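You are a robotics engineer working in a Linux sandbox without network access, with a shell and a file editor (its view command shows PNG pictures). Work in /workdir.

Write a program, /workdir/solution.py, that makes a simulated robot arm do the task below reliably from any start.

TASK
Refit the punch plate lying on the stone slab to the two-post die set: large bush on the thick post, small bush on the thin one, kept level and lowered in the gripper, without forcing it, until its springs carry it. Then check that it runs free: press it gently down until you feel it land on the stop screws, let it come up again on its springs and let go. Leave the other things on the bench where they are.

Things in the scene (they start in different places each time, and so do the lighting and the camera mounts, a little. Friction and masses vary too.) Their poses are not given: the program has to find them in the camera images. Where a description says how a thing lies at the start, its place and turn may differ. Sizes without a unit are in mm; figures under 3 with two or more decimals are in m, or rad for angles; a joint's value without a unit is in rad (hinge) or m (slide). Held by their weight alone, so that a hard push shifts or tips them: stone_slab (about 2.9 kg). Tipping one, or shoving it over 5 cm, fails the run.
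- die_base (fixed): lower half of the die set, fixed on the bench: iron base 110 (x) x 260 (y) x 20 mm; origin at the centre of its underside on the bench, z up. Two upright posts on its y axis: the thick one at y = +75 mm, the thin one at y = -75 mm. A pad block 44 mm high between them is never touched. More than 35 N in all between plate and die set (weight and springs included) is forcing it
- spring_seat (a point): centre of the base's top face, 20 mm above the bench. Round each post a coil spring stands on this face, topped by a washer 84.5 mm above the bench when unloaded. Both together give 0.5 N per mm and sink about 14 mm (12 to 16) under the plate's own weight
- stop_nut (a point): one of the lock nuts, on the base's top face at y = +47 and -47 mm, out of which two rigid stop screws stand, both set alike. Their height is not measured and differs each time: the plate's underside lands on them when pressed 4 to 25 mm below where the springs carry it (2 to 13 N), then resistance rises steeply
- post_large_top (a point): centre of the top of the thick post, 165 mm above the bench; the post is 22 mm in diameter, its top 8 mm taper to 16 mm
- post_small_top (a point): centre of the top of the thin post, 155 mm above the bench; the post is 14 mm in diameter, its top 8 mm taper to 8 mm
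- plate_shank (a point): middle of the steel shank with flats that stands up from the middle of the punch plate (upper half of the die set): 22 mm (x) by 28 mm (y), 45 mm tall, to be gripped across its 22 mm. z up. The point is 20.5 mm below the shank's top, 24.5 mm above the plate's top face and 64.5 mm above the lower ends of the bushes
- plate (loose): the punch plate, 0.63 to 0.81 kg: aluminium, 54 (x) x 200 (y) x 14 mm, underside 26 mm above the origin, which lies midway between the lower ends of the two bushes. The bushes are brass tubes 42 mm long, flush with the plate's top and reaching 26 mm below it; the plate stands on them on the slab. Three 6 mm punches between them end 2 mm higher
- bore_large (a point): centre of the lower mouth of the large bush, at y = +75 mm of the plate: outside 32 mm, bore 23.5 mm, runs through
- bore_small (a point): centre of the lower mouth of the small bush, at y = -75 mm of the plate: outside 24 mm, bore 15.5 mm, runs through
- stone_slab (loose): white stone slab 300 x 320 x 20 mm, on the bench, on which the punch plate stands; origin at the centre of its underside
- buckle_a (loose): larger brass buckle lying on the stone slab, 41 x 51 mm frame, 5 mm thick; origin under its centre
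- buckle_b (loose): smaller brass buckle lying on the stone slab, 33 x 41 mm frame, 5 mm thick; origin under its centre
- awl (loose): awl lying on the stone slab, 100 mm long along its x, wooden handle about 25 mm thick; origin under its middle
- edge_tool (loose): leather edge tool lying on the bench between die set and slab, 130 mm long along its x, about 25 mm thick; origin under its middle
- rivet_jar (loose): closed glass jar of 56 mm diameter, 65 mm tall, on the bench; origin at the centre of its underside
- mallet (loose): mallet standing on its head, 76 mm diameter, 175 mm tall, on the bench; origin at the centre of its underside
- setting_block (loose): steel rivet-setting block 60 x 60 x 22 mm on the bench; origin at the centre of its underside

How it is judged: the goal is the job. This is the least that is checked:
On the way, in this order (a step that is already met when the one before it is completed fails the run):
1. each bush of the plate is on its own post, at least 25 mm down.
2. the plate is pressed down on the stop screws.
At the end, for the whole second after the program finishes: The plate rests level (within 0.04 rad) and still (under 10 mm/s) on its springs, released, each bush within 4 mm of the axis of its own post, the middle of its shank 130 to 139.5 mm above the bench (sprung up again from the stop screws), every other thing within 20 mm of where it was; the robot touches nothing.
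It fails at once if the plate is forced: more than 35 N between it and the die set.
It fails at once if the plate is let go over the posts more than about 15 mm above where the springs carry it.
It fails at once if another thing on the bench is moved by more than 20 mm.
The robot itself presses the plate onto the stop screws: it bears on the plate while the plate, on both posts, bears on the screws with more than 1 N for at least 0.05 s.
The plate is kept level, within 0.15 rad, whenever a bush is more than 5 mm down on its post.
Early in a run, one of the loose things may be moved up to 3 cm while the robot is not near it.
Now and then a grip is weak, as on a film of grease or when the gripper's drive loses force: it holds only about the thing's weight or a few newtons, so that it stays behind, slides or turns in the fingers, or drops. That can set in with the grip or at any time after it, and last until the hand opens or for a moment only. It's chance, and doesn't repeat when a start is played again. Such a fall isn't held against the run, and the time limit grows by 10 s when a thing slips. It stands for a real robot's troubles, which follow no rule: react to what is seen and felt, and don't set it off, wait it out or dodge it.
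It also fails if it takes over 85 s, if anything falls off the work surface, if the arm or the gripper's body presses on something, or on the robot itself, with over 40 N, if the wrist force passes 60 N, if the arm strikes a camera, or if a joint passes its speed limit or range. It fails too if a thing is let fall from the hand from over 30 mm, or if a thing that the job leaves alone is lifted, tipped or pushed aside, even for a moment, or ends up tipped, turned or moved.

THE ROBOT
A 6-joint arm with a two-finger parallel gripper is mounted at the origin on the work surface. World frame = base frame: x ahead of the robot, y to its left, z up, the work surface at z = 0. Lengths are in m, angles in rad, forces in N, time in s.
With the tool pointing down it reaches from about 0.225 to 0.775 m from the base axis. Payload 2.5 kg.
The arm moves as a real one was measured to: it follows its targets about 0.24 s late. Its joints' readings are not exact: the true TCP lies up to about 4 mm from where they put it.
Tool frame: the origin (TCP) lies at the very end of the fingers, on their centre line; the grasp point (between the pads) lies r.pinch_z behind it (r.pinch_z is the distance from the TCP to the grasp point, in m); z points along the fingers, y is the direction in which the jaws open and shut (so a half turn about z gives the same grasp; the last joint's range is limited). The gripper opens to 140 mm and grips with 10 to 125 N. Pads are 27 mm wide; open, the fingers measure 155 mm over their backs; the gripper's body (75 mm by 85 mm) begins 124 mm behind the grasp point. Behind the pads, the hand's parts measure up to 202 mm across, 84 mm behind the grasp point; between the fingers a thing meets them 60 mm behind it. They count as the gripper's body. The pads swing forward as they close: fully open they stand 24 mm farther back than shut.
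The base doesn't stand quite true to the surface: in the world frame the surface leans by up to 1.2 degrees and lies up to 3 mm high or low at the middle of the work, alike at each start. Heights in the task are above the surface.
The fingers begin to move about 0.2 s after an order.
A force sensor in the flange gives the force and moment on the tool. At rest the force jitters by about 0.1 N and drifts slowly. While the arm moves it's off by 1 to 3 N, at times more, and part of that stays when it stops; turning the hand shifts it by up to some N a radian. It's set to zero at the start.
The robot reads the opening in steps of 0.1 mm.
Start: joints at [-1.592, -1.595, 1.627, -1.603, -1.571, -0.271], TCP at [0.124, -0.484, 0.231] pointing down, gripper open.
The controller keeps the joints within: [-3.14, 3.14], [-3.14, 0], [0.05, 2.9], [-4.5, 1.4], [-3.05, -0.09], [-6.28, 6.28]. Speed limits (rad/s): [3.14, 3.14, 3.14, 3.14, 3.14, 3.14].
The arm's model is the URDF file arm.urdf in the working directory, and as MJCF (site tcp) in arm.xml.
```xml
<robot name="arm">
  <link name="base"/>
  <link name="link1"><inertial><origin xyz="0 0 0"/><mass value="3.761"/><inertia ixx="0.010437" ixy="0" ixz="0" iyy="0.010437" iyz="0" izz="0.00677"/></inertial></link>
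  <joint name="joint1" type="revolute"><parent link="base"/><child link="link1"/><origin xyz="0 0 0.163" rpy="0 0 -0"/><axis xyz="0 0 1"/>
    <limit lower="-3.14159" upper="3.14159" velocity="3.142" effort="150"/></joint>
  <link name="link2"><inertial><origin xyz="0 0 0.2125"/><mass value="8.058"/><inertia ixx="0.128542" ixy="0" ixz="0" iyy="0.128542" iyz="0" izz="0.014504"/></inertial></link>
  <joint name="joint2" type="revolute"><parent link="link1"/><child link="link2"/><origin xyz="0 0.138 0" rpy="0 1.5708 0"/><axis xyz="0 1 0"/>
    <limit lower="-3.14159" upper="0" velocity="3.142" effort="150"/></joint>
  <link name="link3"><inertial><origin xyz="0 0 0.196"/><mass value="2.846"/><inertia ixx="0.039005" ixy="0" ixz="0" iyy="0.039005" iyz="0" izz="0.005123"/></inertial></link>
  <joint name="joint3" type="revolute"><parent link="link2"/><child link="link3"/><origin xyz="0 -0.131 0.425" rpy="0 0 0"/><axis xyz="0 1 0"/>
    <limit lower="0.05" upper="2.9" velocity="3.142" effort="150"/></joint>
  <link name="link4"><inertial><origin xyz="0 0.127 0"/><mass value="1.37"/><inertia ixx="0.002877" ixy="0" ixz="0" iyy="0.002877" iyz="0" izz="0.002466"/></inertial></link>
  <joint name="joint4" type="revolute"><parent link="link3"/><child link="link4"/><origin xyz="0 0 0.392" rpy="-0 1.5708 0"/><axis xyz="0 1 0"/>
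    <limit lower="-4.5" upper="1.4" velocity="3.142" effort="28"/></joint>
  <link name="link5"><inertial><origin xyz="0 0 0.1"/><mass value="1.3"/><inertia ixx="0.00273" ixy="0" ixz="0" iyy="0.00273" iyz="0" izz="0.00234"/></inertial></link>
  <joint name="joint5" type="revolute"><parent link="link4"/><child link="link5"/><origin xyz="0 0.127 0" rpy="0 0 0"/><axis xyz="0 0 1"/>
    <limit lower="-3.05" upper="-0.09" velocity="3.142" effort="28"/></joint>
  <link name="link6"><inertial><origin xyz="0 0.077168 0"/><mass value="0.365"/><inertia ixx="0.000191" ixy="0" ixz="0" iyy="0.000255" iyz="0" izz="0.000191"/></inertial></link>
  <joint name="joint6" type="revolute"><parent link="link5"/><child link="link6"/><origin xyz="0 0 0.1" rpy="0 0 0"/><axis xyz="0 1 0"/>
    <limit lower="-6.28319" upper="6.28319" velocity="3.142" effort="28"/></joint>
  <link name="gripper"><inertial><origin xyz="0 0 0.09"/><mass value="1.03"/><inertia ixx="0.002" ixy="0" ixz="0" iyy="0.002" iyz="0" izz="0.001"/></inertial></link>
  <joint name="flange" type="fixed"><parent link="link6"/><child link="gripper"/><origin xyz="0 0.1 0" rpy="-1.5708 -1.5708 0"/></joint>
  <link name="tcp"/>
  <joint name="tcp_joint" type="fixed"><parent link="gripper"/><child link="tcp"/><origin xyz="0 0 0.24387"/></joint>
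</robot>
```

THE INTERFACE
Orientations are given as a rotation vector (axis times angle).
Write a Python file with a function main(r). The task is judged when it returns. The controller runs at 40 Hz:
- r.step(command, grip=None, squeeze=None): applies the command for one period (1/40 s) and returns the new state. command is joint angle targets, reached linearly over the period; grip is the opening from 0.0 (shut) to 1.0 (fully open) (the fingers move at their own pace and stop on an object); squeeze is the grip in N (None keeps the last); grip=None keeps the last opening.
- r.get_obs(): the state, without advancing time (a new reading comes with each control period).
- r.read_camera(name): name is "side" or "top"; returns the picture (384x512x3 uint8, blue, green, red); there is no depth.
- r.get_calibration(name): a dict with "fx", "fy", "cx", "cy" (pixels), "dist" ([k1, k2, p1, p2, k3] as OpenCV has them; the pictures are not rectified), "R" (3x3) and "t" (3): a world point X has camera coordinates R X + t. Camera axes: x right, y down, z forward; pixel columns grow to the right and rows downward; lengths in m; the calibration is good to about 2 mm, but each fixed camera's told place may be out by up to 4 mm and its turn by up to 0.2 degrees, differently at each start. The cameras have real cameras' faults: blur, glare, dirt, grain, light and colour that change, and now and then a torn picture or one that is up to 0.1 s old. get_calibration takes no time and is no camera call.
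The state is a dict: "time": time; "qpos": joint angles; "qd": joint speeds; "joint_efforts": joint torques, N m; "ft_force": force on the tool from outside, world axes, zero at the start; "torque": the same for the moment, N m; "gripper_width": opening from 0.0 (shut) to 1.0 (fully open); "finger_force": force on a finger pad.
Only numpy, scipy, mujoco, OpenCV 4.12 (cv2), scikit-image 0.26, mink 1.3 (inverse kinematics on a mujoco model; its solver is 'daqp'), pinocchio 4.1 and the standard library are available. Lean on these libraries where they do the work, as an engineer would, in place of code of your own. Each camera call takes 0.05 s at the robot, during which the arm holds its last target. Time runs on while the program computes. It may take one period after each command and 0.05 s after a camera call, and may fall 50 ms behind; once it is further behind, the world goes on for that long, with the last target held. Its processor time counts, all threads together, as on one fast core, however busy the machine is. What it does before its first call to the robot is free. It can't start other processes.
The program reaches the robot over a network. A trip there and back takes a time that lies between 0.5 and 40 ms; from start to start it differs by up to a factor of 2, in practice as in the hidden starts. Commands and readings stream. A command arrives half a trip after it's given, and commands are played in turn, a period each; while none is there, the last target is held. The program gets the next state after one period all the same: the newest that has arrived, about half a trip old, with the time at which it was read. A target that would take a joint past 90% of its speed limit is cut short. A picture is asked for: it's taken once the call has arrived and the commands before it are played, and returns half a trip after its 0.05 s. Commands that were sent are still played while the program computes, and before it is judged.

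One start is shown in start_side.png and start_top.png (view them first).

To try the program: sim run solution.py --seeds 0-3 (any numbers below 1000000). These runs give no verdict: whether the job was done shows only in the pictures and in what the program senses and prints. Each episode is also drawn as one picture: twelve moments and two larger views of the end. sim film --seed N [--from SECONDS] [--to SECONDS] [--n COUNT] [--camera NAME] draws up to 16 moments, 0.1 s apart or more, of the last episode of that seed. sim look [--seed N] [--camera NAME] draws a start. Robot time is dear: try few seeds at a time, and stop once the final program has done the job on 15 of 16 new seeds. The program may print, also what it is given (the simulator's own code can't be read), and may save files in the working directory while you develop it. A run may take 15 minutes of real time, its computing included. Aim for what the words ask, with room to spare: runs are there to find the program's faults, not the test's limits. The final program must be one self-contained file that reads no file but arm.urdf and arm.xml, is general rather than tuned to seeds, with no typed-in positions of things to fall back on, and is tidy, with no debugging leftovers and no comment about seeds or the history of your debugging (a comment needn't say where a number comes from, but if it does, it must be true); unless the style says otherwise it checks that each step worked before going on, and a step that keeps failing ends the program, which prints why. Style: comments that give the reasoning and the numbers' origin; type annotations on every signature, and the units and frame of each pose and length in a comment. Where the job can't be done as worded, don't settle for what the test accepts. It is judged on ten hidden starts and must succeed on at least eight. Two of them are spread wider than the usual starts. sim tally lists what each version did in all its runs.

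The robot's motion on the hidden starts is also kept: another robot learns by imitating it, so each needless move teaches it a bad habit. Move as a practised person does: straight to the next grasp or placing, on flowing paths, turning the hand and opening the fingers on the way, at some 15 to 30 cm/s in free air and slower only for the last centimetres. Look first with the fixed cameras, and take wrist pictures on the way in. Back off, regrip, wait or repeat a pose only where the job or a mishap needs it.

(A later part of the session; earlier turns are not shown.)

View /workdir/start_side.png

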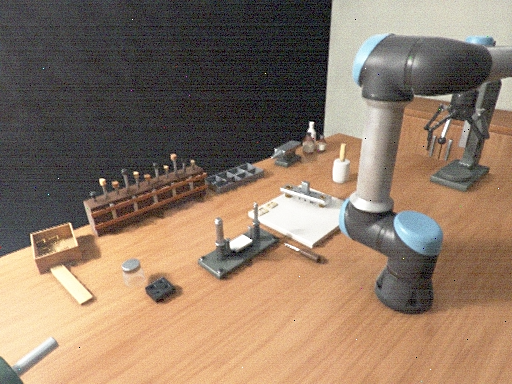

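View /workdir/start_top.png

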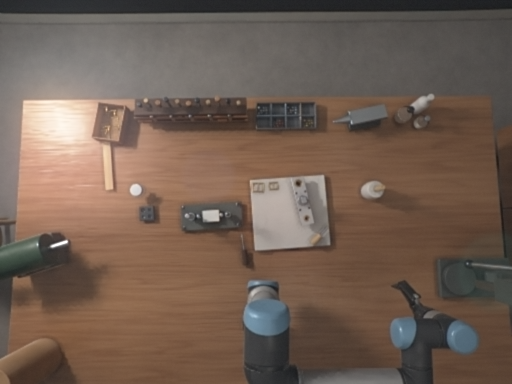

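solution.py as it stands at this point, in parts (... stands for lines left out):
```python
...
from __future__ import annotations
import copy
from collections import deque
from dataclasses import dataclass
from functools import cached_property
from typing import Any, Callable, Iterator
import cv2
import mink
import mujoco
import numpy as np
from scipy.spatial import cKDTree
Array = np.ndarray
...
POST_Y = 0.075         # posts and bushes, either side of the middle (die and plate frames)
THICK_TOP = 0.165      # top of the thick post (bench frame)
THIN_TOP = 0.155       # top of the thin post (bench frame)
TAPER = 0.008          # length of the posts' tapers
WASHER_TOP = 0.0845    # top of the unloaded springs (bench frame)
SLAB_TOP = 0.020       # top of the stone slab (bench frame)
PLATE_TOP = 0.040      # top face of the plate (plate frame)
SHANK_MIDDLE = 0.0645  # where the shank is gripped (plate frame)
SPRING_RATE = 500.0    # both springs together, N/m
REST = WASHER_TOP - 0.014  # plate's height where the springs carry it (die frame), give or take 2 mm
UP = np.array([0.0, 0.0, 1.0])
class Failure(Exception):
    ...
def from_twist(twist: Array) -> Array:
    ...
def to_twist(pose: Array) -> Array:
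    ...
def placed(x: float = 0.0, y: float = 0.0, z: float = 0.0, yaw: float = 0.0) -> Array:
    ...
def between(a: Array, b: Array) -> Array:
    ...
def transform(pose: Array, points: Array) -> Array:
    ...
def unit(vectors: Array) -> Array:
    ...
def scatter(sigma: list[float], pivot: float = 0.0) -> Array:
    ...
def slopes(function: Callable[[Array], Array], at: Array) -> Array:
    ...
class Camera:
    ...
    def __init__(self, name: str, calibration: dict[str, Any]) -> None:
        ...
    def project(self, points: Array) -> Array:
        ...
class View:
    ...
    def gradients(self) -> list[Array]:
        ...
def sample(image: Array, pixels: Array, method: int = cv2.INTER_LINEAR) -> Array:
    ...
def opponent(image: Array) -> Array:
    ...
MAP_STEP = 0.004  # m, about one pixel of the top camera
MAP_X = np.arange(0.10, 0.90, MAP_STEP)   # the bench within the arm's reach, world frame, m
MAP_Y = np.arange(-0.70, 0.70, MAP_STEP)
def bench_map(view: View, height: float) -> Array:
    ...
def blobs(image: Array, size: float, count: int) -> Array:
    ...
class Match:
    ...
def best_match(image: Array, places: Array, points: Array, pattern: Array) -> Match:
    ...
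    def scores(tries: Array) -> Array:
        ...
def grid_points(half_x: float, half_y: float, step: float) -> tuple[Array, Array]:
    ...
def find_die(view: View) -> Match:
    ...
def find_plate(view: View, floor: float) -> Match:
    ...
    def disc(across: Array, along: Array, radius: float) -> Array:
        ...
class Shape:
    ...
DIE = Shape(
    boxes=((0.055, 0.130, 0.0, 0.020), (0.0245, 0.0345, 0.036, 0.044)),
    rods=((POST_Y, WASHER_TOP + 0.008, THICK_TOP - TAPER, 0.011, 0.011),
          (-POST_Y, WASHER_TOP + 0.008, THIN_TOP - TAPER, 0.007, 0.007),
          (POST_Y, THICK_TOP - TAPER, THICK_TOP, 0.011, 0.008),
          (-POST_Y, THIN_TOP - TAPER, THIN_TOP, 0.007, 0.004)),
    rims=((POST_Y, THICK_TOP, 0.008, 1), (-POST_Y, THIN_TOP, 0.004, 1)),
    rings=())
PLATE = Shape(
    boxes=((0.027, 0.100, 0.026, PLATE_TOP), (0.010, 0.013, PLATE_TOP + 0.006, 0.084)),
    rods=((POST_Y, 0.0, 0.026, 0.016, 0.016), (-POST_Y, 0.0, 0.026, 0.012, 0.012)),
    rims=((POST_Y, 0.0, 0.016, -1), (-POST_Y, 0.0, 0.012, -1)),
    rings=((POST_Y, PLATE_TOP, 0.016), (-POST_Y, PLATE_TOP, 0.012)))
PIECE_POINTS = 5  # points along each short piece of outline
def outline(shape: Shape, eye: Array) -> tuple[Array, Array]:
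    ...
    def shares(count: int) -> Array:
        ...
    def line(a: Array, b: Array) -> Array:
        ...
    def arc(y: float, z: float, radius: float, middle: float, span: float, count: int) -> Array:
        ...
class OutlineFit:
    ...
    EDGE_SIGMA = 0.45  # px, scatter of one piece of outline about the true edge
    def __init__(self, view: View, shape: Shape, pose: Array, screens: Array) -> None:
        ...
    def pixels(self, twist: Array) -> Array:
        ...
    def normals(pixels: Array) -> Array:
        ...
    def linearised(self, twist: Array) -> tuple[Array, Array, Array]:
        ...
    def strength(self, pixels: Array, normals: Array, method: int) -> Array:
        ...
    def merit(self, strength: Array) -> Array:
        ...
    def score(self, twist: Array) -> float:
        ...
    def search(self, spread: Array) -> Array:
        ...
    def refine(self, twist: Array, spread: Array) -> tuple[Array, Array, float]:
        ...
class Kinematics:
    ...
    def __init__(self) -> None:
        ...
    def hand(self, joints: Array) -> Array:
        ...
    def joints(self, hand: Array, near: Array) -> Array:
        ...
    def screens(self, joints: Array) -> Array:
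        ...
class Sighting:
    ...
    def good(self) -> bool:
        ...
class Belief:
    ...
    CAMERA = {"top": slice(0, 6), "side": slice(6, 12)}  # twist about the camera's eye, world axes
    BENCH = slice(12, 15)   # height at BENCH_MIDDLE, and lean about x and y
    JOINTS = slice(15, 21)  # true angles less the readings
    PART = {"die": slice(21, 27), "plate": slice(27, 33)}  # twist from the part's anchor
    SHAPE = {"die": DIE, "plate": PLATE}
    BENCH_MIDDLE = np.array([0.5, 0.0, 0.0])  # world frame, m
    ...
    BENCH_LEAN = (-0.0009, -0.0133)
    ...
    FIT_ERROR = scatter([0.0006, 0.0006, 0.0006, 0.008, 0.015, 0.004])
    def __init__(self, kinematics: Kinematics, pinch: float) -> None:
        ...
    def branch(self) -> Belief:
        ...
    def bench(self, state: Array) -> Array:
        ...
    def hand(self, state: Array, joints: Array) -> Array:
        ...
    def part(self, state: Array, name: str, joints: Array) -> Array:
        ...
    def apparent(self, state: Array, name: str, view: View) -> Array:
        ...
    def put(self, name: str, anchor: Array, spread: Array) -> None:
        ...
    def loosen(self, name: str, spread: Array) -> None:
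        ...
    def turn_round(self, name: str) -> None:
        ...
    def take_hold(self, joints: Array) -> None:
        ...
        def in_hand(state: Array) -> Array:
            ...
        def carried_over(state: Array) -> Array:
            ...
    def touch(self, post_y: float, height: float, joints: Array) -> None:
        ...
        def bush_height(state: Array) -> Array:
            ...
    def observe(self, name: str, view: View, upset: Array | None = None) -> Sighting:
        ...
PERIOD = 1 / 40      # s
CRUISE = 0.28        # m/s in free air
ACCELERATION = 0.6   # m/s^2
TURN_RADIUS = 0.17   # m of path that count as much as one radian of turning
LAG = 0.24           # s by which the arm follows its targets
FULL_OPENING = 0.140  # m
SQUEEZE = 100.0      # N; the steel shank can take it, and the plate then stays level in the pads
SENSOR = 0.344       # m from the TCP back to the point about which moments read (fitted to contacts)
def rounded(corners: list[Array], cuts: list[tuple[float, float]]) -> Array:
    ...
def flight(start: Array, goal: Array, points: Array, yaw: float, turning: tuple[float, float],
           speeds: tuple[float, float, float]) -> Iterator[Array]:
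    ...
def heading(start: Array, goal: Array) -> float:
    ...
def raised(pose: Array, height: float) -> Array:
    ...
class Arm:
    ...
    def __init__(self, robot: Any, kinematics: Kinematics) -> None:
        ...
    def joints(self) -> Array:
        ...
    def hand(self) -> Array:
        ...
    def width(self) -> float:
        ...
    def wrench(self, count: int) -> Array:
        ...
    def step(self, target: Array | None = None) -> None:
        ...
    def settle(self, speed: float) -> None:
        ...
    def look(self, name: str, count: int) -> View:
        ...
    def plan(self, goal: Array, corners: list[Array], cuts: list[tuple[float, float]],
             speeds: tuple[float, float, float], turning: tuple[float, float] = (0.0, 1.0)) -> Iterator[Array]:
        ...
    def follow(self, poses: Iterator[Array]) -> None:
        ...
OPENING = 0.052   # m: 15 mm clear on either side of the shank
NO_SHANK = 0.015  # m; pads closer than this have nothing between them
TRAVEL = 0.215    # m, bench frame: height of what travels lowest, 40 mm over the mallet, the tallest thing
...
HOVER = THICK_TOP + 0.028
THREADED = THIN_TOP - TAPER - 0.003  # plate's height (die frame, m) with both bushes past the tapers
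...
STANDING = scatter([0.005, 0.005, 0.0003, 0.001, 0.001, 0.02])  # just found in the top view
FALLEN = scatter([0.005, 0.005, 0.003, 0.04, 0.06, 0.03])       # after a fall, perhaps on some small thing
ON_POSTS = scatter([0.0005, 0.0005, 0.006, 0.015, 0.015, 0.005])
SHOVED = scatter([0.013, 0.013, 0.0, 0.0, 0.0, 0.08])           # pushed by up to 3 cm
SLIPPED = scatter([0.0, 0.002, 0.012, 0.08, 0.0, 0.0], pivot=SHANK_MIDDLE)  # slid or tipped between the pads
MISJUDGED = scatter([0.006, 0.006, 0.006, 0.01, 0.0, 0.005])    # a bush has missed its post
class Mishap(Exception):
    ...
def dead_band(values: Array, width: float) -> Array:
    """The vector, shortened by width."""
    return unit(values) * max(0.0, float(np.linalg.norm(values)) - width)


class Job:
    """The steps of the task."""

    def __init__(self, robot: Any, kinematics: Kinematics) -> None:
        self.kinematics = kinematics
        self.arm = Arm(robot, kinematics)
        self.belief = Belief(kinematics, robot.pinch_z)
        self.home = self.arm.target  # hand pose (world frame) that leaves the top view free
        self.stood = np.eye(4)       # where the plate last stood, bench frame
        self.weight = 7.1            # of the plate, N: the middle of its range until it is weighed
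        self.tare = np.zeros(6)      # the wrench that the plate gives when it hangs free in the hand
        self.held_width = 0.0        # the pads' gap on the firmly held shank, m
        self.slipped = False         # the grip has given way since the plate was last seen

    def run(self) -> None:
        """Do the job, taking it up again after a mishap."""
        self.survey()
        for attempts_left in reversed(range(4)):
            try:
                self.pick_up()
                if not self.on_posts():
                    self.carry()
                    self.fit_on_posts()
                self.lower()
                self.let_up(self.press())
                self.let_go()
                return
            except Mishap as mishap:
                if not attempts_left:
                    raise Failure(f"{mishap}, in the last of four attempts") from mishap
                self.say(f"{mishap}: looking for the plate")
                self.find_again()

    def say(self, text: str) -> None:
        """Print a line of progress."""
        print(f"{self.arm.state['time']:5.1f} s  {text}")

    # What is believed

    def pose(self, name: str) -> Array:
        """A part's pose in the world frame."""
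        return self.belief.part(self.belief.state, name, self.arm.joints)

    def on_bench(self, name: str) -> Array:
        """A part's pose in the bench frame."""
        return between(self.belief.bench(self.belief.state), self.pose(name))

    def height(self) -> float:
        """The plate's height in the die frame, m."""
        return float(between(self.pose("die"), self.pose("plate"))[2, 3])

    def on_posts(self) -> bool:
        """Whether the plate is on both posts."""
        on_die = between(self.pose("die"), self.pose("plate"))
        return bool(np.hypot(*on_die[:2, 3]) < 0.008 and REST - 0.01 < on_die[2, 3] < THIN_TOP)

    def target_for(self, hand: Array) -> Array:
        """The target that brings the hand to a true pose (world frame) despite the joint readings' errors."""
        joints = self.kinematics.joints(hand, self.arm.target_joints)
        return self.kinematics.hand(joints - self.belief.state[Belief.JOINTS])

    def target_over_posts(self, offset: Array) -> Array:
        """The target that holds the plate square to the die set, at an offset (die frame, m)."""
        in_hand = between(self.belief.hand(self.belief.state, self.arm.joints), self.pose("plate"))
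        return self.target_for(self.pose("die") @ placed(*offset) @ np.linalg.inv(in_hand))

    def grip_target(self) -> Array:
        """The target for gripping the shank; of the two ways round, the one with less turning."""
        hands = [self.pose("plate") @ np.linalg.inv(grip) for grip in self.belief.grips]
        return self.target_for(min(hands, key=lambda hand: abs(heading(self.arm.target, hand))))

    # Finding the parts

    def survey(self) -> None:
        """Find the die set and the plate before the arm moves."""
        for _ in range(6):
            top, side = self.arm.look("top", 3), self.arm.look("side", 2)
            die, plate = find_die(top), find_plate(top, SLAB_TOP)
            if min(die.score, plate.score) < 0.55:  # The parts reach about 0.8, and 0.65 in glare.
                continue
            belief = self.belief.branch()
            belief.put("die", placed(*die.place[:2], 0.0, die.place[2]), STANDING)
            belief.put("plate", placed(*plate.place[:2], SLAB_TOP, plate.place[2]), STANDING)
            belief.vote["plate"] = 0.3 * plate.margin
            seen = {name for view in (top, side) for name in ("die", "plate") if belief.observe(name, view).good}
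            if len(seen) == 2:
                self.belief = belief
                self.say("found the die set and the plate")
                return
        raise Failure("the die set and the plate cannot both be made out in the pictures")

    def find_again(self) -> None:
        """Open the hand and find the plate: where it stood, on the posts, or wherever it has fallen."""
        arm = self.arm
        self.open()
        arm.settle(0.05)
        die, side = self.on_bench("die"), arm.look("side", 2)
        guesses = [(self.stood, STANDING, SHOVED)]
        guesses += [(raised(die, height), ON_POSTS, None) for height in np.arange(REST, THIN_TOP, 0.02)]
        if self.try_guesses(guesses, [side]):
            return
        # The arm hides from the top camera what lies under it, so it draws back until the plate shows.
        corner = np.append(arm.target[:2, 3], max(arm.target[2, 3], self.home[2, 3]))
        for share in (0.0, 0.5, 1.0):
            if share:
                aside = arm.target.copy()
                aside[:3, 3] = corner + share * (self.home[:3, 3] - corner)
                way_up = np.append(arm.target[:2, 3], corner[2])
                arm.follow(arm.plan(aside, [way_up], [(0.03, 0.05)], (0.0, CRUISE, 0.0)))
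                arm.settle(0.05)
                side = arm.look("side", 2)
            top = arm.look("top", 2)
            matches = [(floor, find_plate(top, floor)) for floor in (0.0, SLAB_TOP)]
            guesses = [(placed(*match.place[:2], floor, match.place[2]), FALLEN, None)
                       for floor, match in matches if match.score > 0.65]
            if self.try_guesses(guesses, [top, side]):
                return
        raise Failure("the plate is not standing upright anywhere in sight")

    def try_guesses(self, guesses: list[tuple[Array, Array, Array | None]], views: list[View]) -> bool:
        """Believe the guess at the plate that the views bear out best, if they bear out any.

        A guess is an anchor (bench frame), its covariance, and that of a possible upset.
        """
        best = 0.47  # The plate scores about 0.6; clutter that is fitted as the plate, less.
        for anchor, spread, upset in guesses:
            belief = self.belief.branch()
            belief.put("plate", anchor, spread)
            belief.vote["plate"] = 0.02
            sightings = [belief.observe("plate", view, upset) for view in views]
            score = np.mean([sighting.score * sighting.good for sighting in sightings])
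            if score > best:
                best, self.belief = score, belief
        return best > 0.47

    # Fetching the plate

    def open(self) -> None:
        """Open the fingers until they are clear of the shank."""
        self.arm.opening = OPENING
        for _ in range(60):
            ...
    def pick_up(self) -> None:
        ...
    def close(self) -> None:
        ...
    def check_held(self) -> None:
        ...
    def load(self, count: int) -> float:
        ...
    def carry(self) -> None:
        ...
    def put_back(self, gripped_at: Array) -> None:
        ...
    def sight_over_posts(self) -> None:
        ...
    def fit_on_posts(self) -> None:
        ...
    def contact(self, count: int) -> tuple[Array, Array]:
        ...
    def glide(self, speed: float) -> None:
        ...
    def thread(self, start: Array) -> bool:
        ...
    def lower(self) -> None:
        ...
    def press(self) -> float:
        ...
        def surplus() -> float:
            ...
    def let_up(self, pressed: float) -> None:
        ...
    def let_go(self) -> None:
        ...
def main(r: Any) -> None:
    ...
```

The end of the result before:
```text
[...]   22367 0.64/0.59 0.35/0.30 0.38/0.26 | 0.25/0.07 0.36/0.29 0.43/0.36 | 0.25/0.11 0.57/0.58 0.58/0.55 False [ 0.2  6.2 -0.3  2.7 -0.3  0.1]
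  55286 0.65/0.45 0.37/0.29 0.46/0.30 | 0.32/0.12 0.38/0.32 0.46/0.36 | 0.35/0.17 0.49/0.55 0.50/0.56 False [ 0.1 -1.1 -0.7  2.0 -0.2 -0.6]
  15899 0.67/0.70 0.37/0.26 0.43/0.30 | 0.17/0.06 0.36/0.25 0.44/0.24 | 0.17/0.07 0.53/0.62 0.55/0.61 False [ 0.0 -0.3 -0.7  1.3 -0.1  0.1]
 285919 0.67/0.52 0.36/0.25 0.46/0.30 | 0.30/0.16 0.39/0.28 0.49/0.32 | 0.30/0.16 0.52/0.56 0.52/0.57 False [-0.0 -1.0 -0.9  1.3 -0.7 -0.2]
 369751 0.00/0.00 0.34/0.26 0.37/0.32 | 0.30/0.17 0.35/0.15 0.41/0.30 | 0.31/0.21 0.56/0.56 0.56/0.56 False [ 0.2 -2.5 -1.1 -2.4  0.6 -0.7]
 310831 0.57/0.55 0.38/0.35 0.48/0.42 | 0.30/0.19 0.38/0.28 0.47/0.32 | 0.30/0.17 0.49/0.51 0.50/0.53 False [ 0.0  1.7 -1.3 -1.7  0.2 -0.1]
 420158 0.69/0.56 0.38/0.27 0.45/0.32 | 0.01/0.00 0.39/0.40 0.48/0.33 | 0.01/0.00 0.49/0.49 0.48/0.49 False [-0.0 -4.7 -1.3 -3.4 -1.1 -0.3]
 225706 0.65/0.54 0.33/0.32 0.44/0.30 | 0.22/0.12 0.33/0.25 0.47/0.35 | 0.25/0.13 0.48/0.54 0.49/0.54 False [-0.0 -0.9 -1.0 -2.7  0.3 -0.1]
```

```bash
cd /workdir; python - <<'E'
s=open('solution.py').read()
def rep(a,b,n=1):
    global s
    assert s.count(a)>=1,a
    s=s.replace(a,b)
def cut(a,b,new):
    global s
    i=s.index(a);j=s.index(b,i); s=s[:i]+new+s[j:]
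cut('        die, side = self.on_bench("die")','        # The arm hides from','''        guesses = [(self.stood, STANDING, SHOVED)]
        if np.hypot(*between(self.pose("die"), arm.hand)[:2, 3]) < 0.03:
            guesses.append((raised(self.on_bench("die"), REST), ON_POSTS, None))
        side = arm.look("side", 2)
        if self.try_guesses(guesses, [side]):
            return
''')
cut('            top = arm.look("top", 2)','        raise Failure("the plate is not standing','''            top = arm.look("top", 2)
            # It may stand on the bench, on the slab, or caught on the thin post's top: the side view tells which.
            matches = {floor: find_plate(top, floor) for floor in (0.0, SLAB_TOP, THIN_TOP)}
            found = {floor: placed(*match.place[:2], floor, match.place[2])
                     for floor, match in matches.items() if match.score > 0.65}
            if self.try_guesses([(anchor, FALLEN, None) for anchor in found.values()], [top, side]):
                return
            # Near where it stood it is on the slab, so there the top view will do alone.
            if SLAB_TOP in found and np.linalg.norm(between(self.stood, found[SLAB_TOP])[:3, 3]) < 0.03:
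                if self.try_guesses([(found[SLAB_TOP], STANDING, None)], [top]):
                    return
''')
cut("        best = 0.47  #","    # Fetching the plate",'''        trials = []
        for anchor, spread, upset in guesses:
            belief = self.belief.branch()
            belief.put("plate", anchor, spread)
            belief.vote["plate"] = 0.02  # The guess keeps its way round unless the views clearly disagree.
            sightings = [belief.observe("plate", view, upset) for view in views]
            trials.append((np.mean([(seen.score + seen.quality) / 2 for seen in sightings]), belief))
        merit, belief = max(trials, key=lambda trial: trial[0], default=(0.0, self.belief))
        if merit < 0.42:  # In recorded views the plate gave 0.45 or more, an empty place 0.40 or less.
            return False
        self.belief = belief
        return True

''')
open('solution.py','w').write(s)
E
cat > dev/inject.py <<'E'
MODE=open('/workdir/dev/mode').read().strip(); ST={'n':0}
def hook(grip,sq):
    j=G['job']
    if j.belief.held:
        p=j.pose('plate')[:3,3]; d=np.hypot(*(p-j.pose('die')[:3,3])[:2]); z=j.on_bench('plate')[2,3]; far=np.hypot(*(p[:2]-j.stood[:2,3]))
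        on={'weaklift':z>.03,'droplift':z>.024,'dropcarry':far>.1,'dropfar':far>.27,'droppost':d<.01 and z<.135,'drophover':d<.004 and z<.185,'weakcarry':far>.15,'droppress':d<.01 and z<.066}.get(MODE,False)
        if on or ST['n']: ST['n']+=1
    elif ST['n']: ST['n']+=1
    if MODE.startswith('weak') and 0<ST['n']<14: return grip,10.
    if MODE.startswith('drop') and 0<ST['n']<10: return .2,10.
    return grip,sq
G['R'].hook=hook
if MODE=='shove':
    _s=S.Job.survey
    def sv(self): _s(self); self.belief.anchor['plate']=self.belief.anchor['plate']@S.placed(.02,-.022,0,.1)
    S.Job.survey=sv
if MODE in('miss','missyaw'):
    _p=S.Job.sight_over_posts
    def sp(self):
        _p(self)
        if not ST['n']: self.belief.state[27:33]+=[.005,-.004,-.003,0,0,0] if MODE=='miss' else [.0035,0,0,0,0,.045]
        ST['n']=1
    S.Job.sight_over_posts=sp
E
t(){ echo $1 > dev/mode; echo "== $1"; sim run dev/rec.py --seeds $2 | grep -v 'drawn\|printed\|^1 run'; }; t shove 19; t weaklift 20; t droplift 21; t miss 22; t missyaw 23; t droppost 24; t dropcarry 25
```

```text
== shove
seed 19: ran (18.87 s, 0.11 s of it while the program computed)
  peaks (forces smoothed over 0.04 s; joint_speed as a share of its limit): {'wrist_N': 11.76, 'joint_speed': 0.51}
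      0.3 s  found the die set and the plate
      3.9 s  the plate has been moved: following it
      5.2 s  gripped the shank
     11.7 s  both bushes are on their posts
     14.1 s  the springs carry the plate
     15.7 s  landed on the stop screws, 8 mm further down
     17.6 s  done: the plate runs free, its shank 134.8 mm high
    dt 0.78/0.73 pt 0.65/0.59 ds 0.72/0.75 ps 0.63/0.66 ps 0.57/0.67M ds 0.74/0.76 ps 0.51/0.59 ps 0.48/0.53
    key 97545 err [0.5 0.3] maxF 18.7 maxM 0.40 W 7.9 minff 97 votes {'die': 0.069, 'plate': 0.072}
== weaklift
seed 20: ran (34.85 s, 0.1 s of it while the program computed)
  peaks (forces smoothed over 0.04 s; joint_speed as a share of its limit): {'wrist_N': 13.92, 'joint_speed': 0.52}
      0.3 s  found the die set and the plate
      5.2 s  gripped the shank
      8.3 s  the grip gave way in the lift: looking for the plate
      9.3 s  gripped the shank
     13.5 s  the grip gave way in the lift: looking for the plate
     14.5 s  gripped the shank
     24.6 s  both bushes are on their posts
     26.9 s  the springs carry the plate
     31.4 s  landed on the stop screws, 19 mm further down
     33.5 s  done: the plate runs free, its shank 134.3 mm high
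    dt 0.73/0.68 pt 0.58/0.56 ds 0.53/0.67 ps 0.68/0.65 ps 0.67/0.64 ps 0.66/0.64 ps 0.65/0.64 ds 0.49/0.67 ps 0.62/0.56 ds 0.61/0.70 ps 0.70/0.57 ps 0.45/0.51
    key 2521 err [0.1 3.1] maxF 21.7 maxM 0.45 W 7.8 minff 58 votes {'die': 0.044, 'plate': 0.055}
== droplift
seed 21: ran (23.14 s, 0.11 s of it while the program computed)
  peaks (forces smoothed over 0.04 s; joint_speed as a share of its limit): {'wrist_N': 14.15, 'joint_speed': 0.45}
      0.3 s  found the die set and the plate
      3.8 s  gripped the shank
      4.6 s  the grip gave way in the lift: looking for the plate
      6.1 s  gripped the shank
     12.8 s  both bushes are on their posts
     15.0 s  the springs carry the plate
     19.7 s  landed on the stop screws, 19 mm further down
     21.8 s  done: the plate runs free, its shank 132.3 mm high
    dt 0.57/0.70 pt 0.47/0.51 ds 0.57/0.71 ps 0.60/0.60 ps 0.63/0.61 ps 0.62/0.60 ds 0.69/0.76 ps 0.65/0.59 ps 0.64/0.52
    key 162087 err [-0.7 -0.4] maxF 22.3 maxM 0.36 W 7.9 minff 61 votes {'die': 0.088, 'plate': 0.104}
== miss
seed 22: ran (24.04 s, 0.11 s of it while the program computed)
  peaks (forces smoothed over 0.04 s; joint_speed as a share of its limit): {'wrist_N': 15.83, 'joint_speed': 0.27}
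      0.3 s  found the die set and the plate
      4.8 s  gripped the shank
      9.0 s  a bush stands on the top of its post: lifting off to look again
     12.7 s  both bushes are on their posts
     14.9 s  the springs carry the plate
     20.4 s  landed on the stop screws, 22 mm further down
     22.7 s  done: the plate runs free, its shank 132.9 mm high
    dt 0.75/0.70 pt 0.50/0.57 ds 0.63/0.75 ps 0.59/0.69 ps 0.60/0.69 ds 0.60/0.74 ps 0.62/0.62 ds 0.58/0.74 ps 0.61/0.62 ps 0.49/0.51
    key 380859 err [ 2.2 -1.1] maxF 23.8 maxM 0.71 W 7.5 minff 97 votes {'die': 0.075, 'plate': 0.088}
== missyaw
seed 23: ran (20.17 s, 0.11 s of it while the program computed)
  peaks (forces smoothed over 0.04 s; joint_speed as a share of its limit): {'wrist_N': 9.09, 'joint_speed': 0.32}
      0.3 s  found the die set and the plate
      3.9 s  gripped the shank
      9.1 s  a bush stands on the top of its post: lifting off to look again
     11.8 s  a bush stands on the top of its post: lifting off to look again
     13.4 s  a bush stands on the top of its post: lifting off to look again
     15.2 s  a bush stands on the top of its post: lifting off to look again
     16.9 s  a bush stands on the top of its post: lifting off to look again
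     18.6 s  a bush stands on the top of its post: lifting off to look again
     18.9 s  stopped: the bushes do not go on to the posts
    dt 0.77/0.71 pt 0.49/0.49 ds 0.73/0.79 ps 0.67/0.64 ps 0.65/0.64 ds 0.74/0.78 ps 0.65/0.63 ds 0.73/0.77 ps 0.69/0.64 ds 0.73/0.77 ps 0.65/0.64 ds 0.73/0.77 ps 0.69/0.63 ds 0.73/0.77 ps 0.68/0.64 ds 0.75/0.77 ps 0.71/0.64
    key 73516 err None maxF 10.7 maxM 0.62 W 7.9 minff 97 votes {'die': 0.247, 'plate': 0.256}
== droppost
seed 24: ran (21.09 s, 0.1 s of it while the program computed)
  peaks (forces smoothed over 0.04 s; joint_speed as a share of its limit): {'wrist_N': 16.59, 'joint_speed': 0.32}
      0.3 s  found the die set and the plate
      4.8 s  gripped the shank
     10.2 s  both bushes are on their posts
     11.2 s  the plate has slipped out of the fingers: looking for the plate
     12.8 s  gripped the shank
     12.8 s  the springs carry the plate
     17.5 s  landed on the stop screws, 19 mm further down
     19.8 s  done: the plate runs free, its shank 135.2 mm high
    dt 0.78/0.69 pt 0.57/0.47 ds 0.59/0.72 ps 0.65/0.64 ps 0.65/0.63 ds 0.62/0.72 ps 0.58/0.60 ps 0.14/0.33 ps 0.43/0.50 ps 0.46/0.51
    key 304316 err [ 0.4 -0.1] maxF 24.2 maxM 0.31 W 6.9 minff 0 votes {'die': 0.066, 'plate': 0.002}
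== dropcarry
seed 25: ran (11.37 s, 0.17 s of it while the program computed)
  peaks (forces smoothed over 0.04 s; joint_speed as a share of its limit): {'wrist_N': 10.91, 'joint_speed': 0.34}
      0.3 s  found the die set and the plate
      3.5 s  gripped the shank
      5.5 s  the plate has slipped out of the fingers: looking for the plate
     10.0 s  stopped: the plate is not standing upright anywhere in sight
    dt 0.71/0.68 pt 0.55/0.53 ds 0.63/0.77 ps 0.66/0.66 ps 0.63/0.72 ps 0.06/0.14 pt 0.17/0.31 ps 0.22/0.32
    key 306920 err None maxF 0.0 maxM 0.00 W 7.1 minff 0 votes {'die': 0.034, 'plate': 0.066}
```

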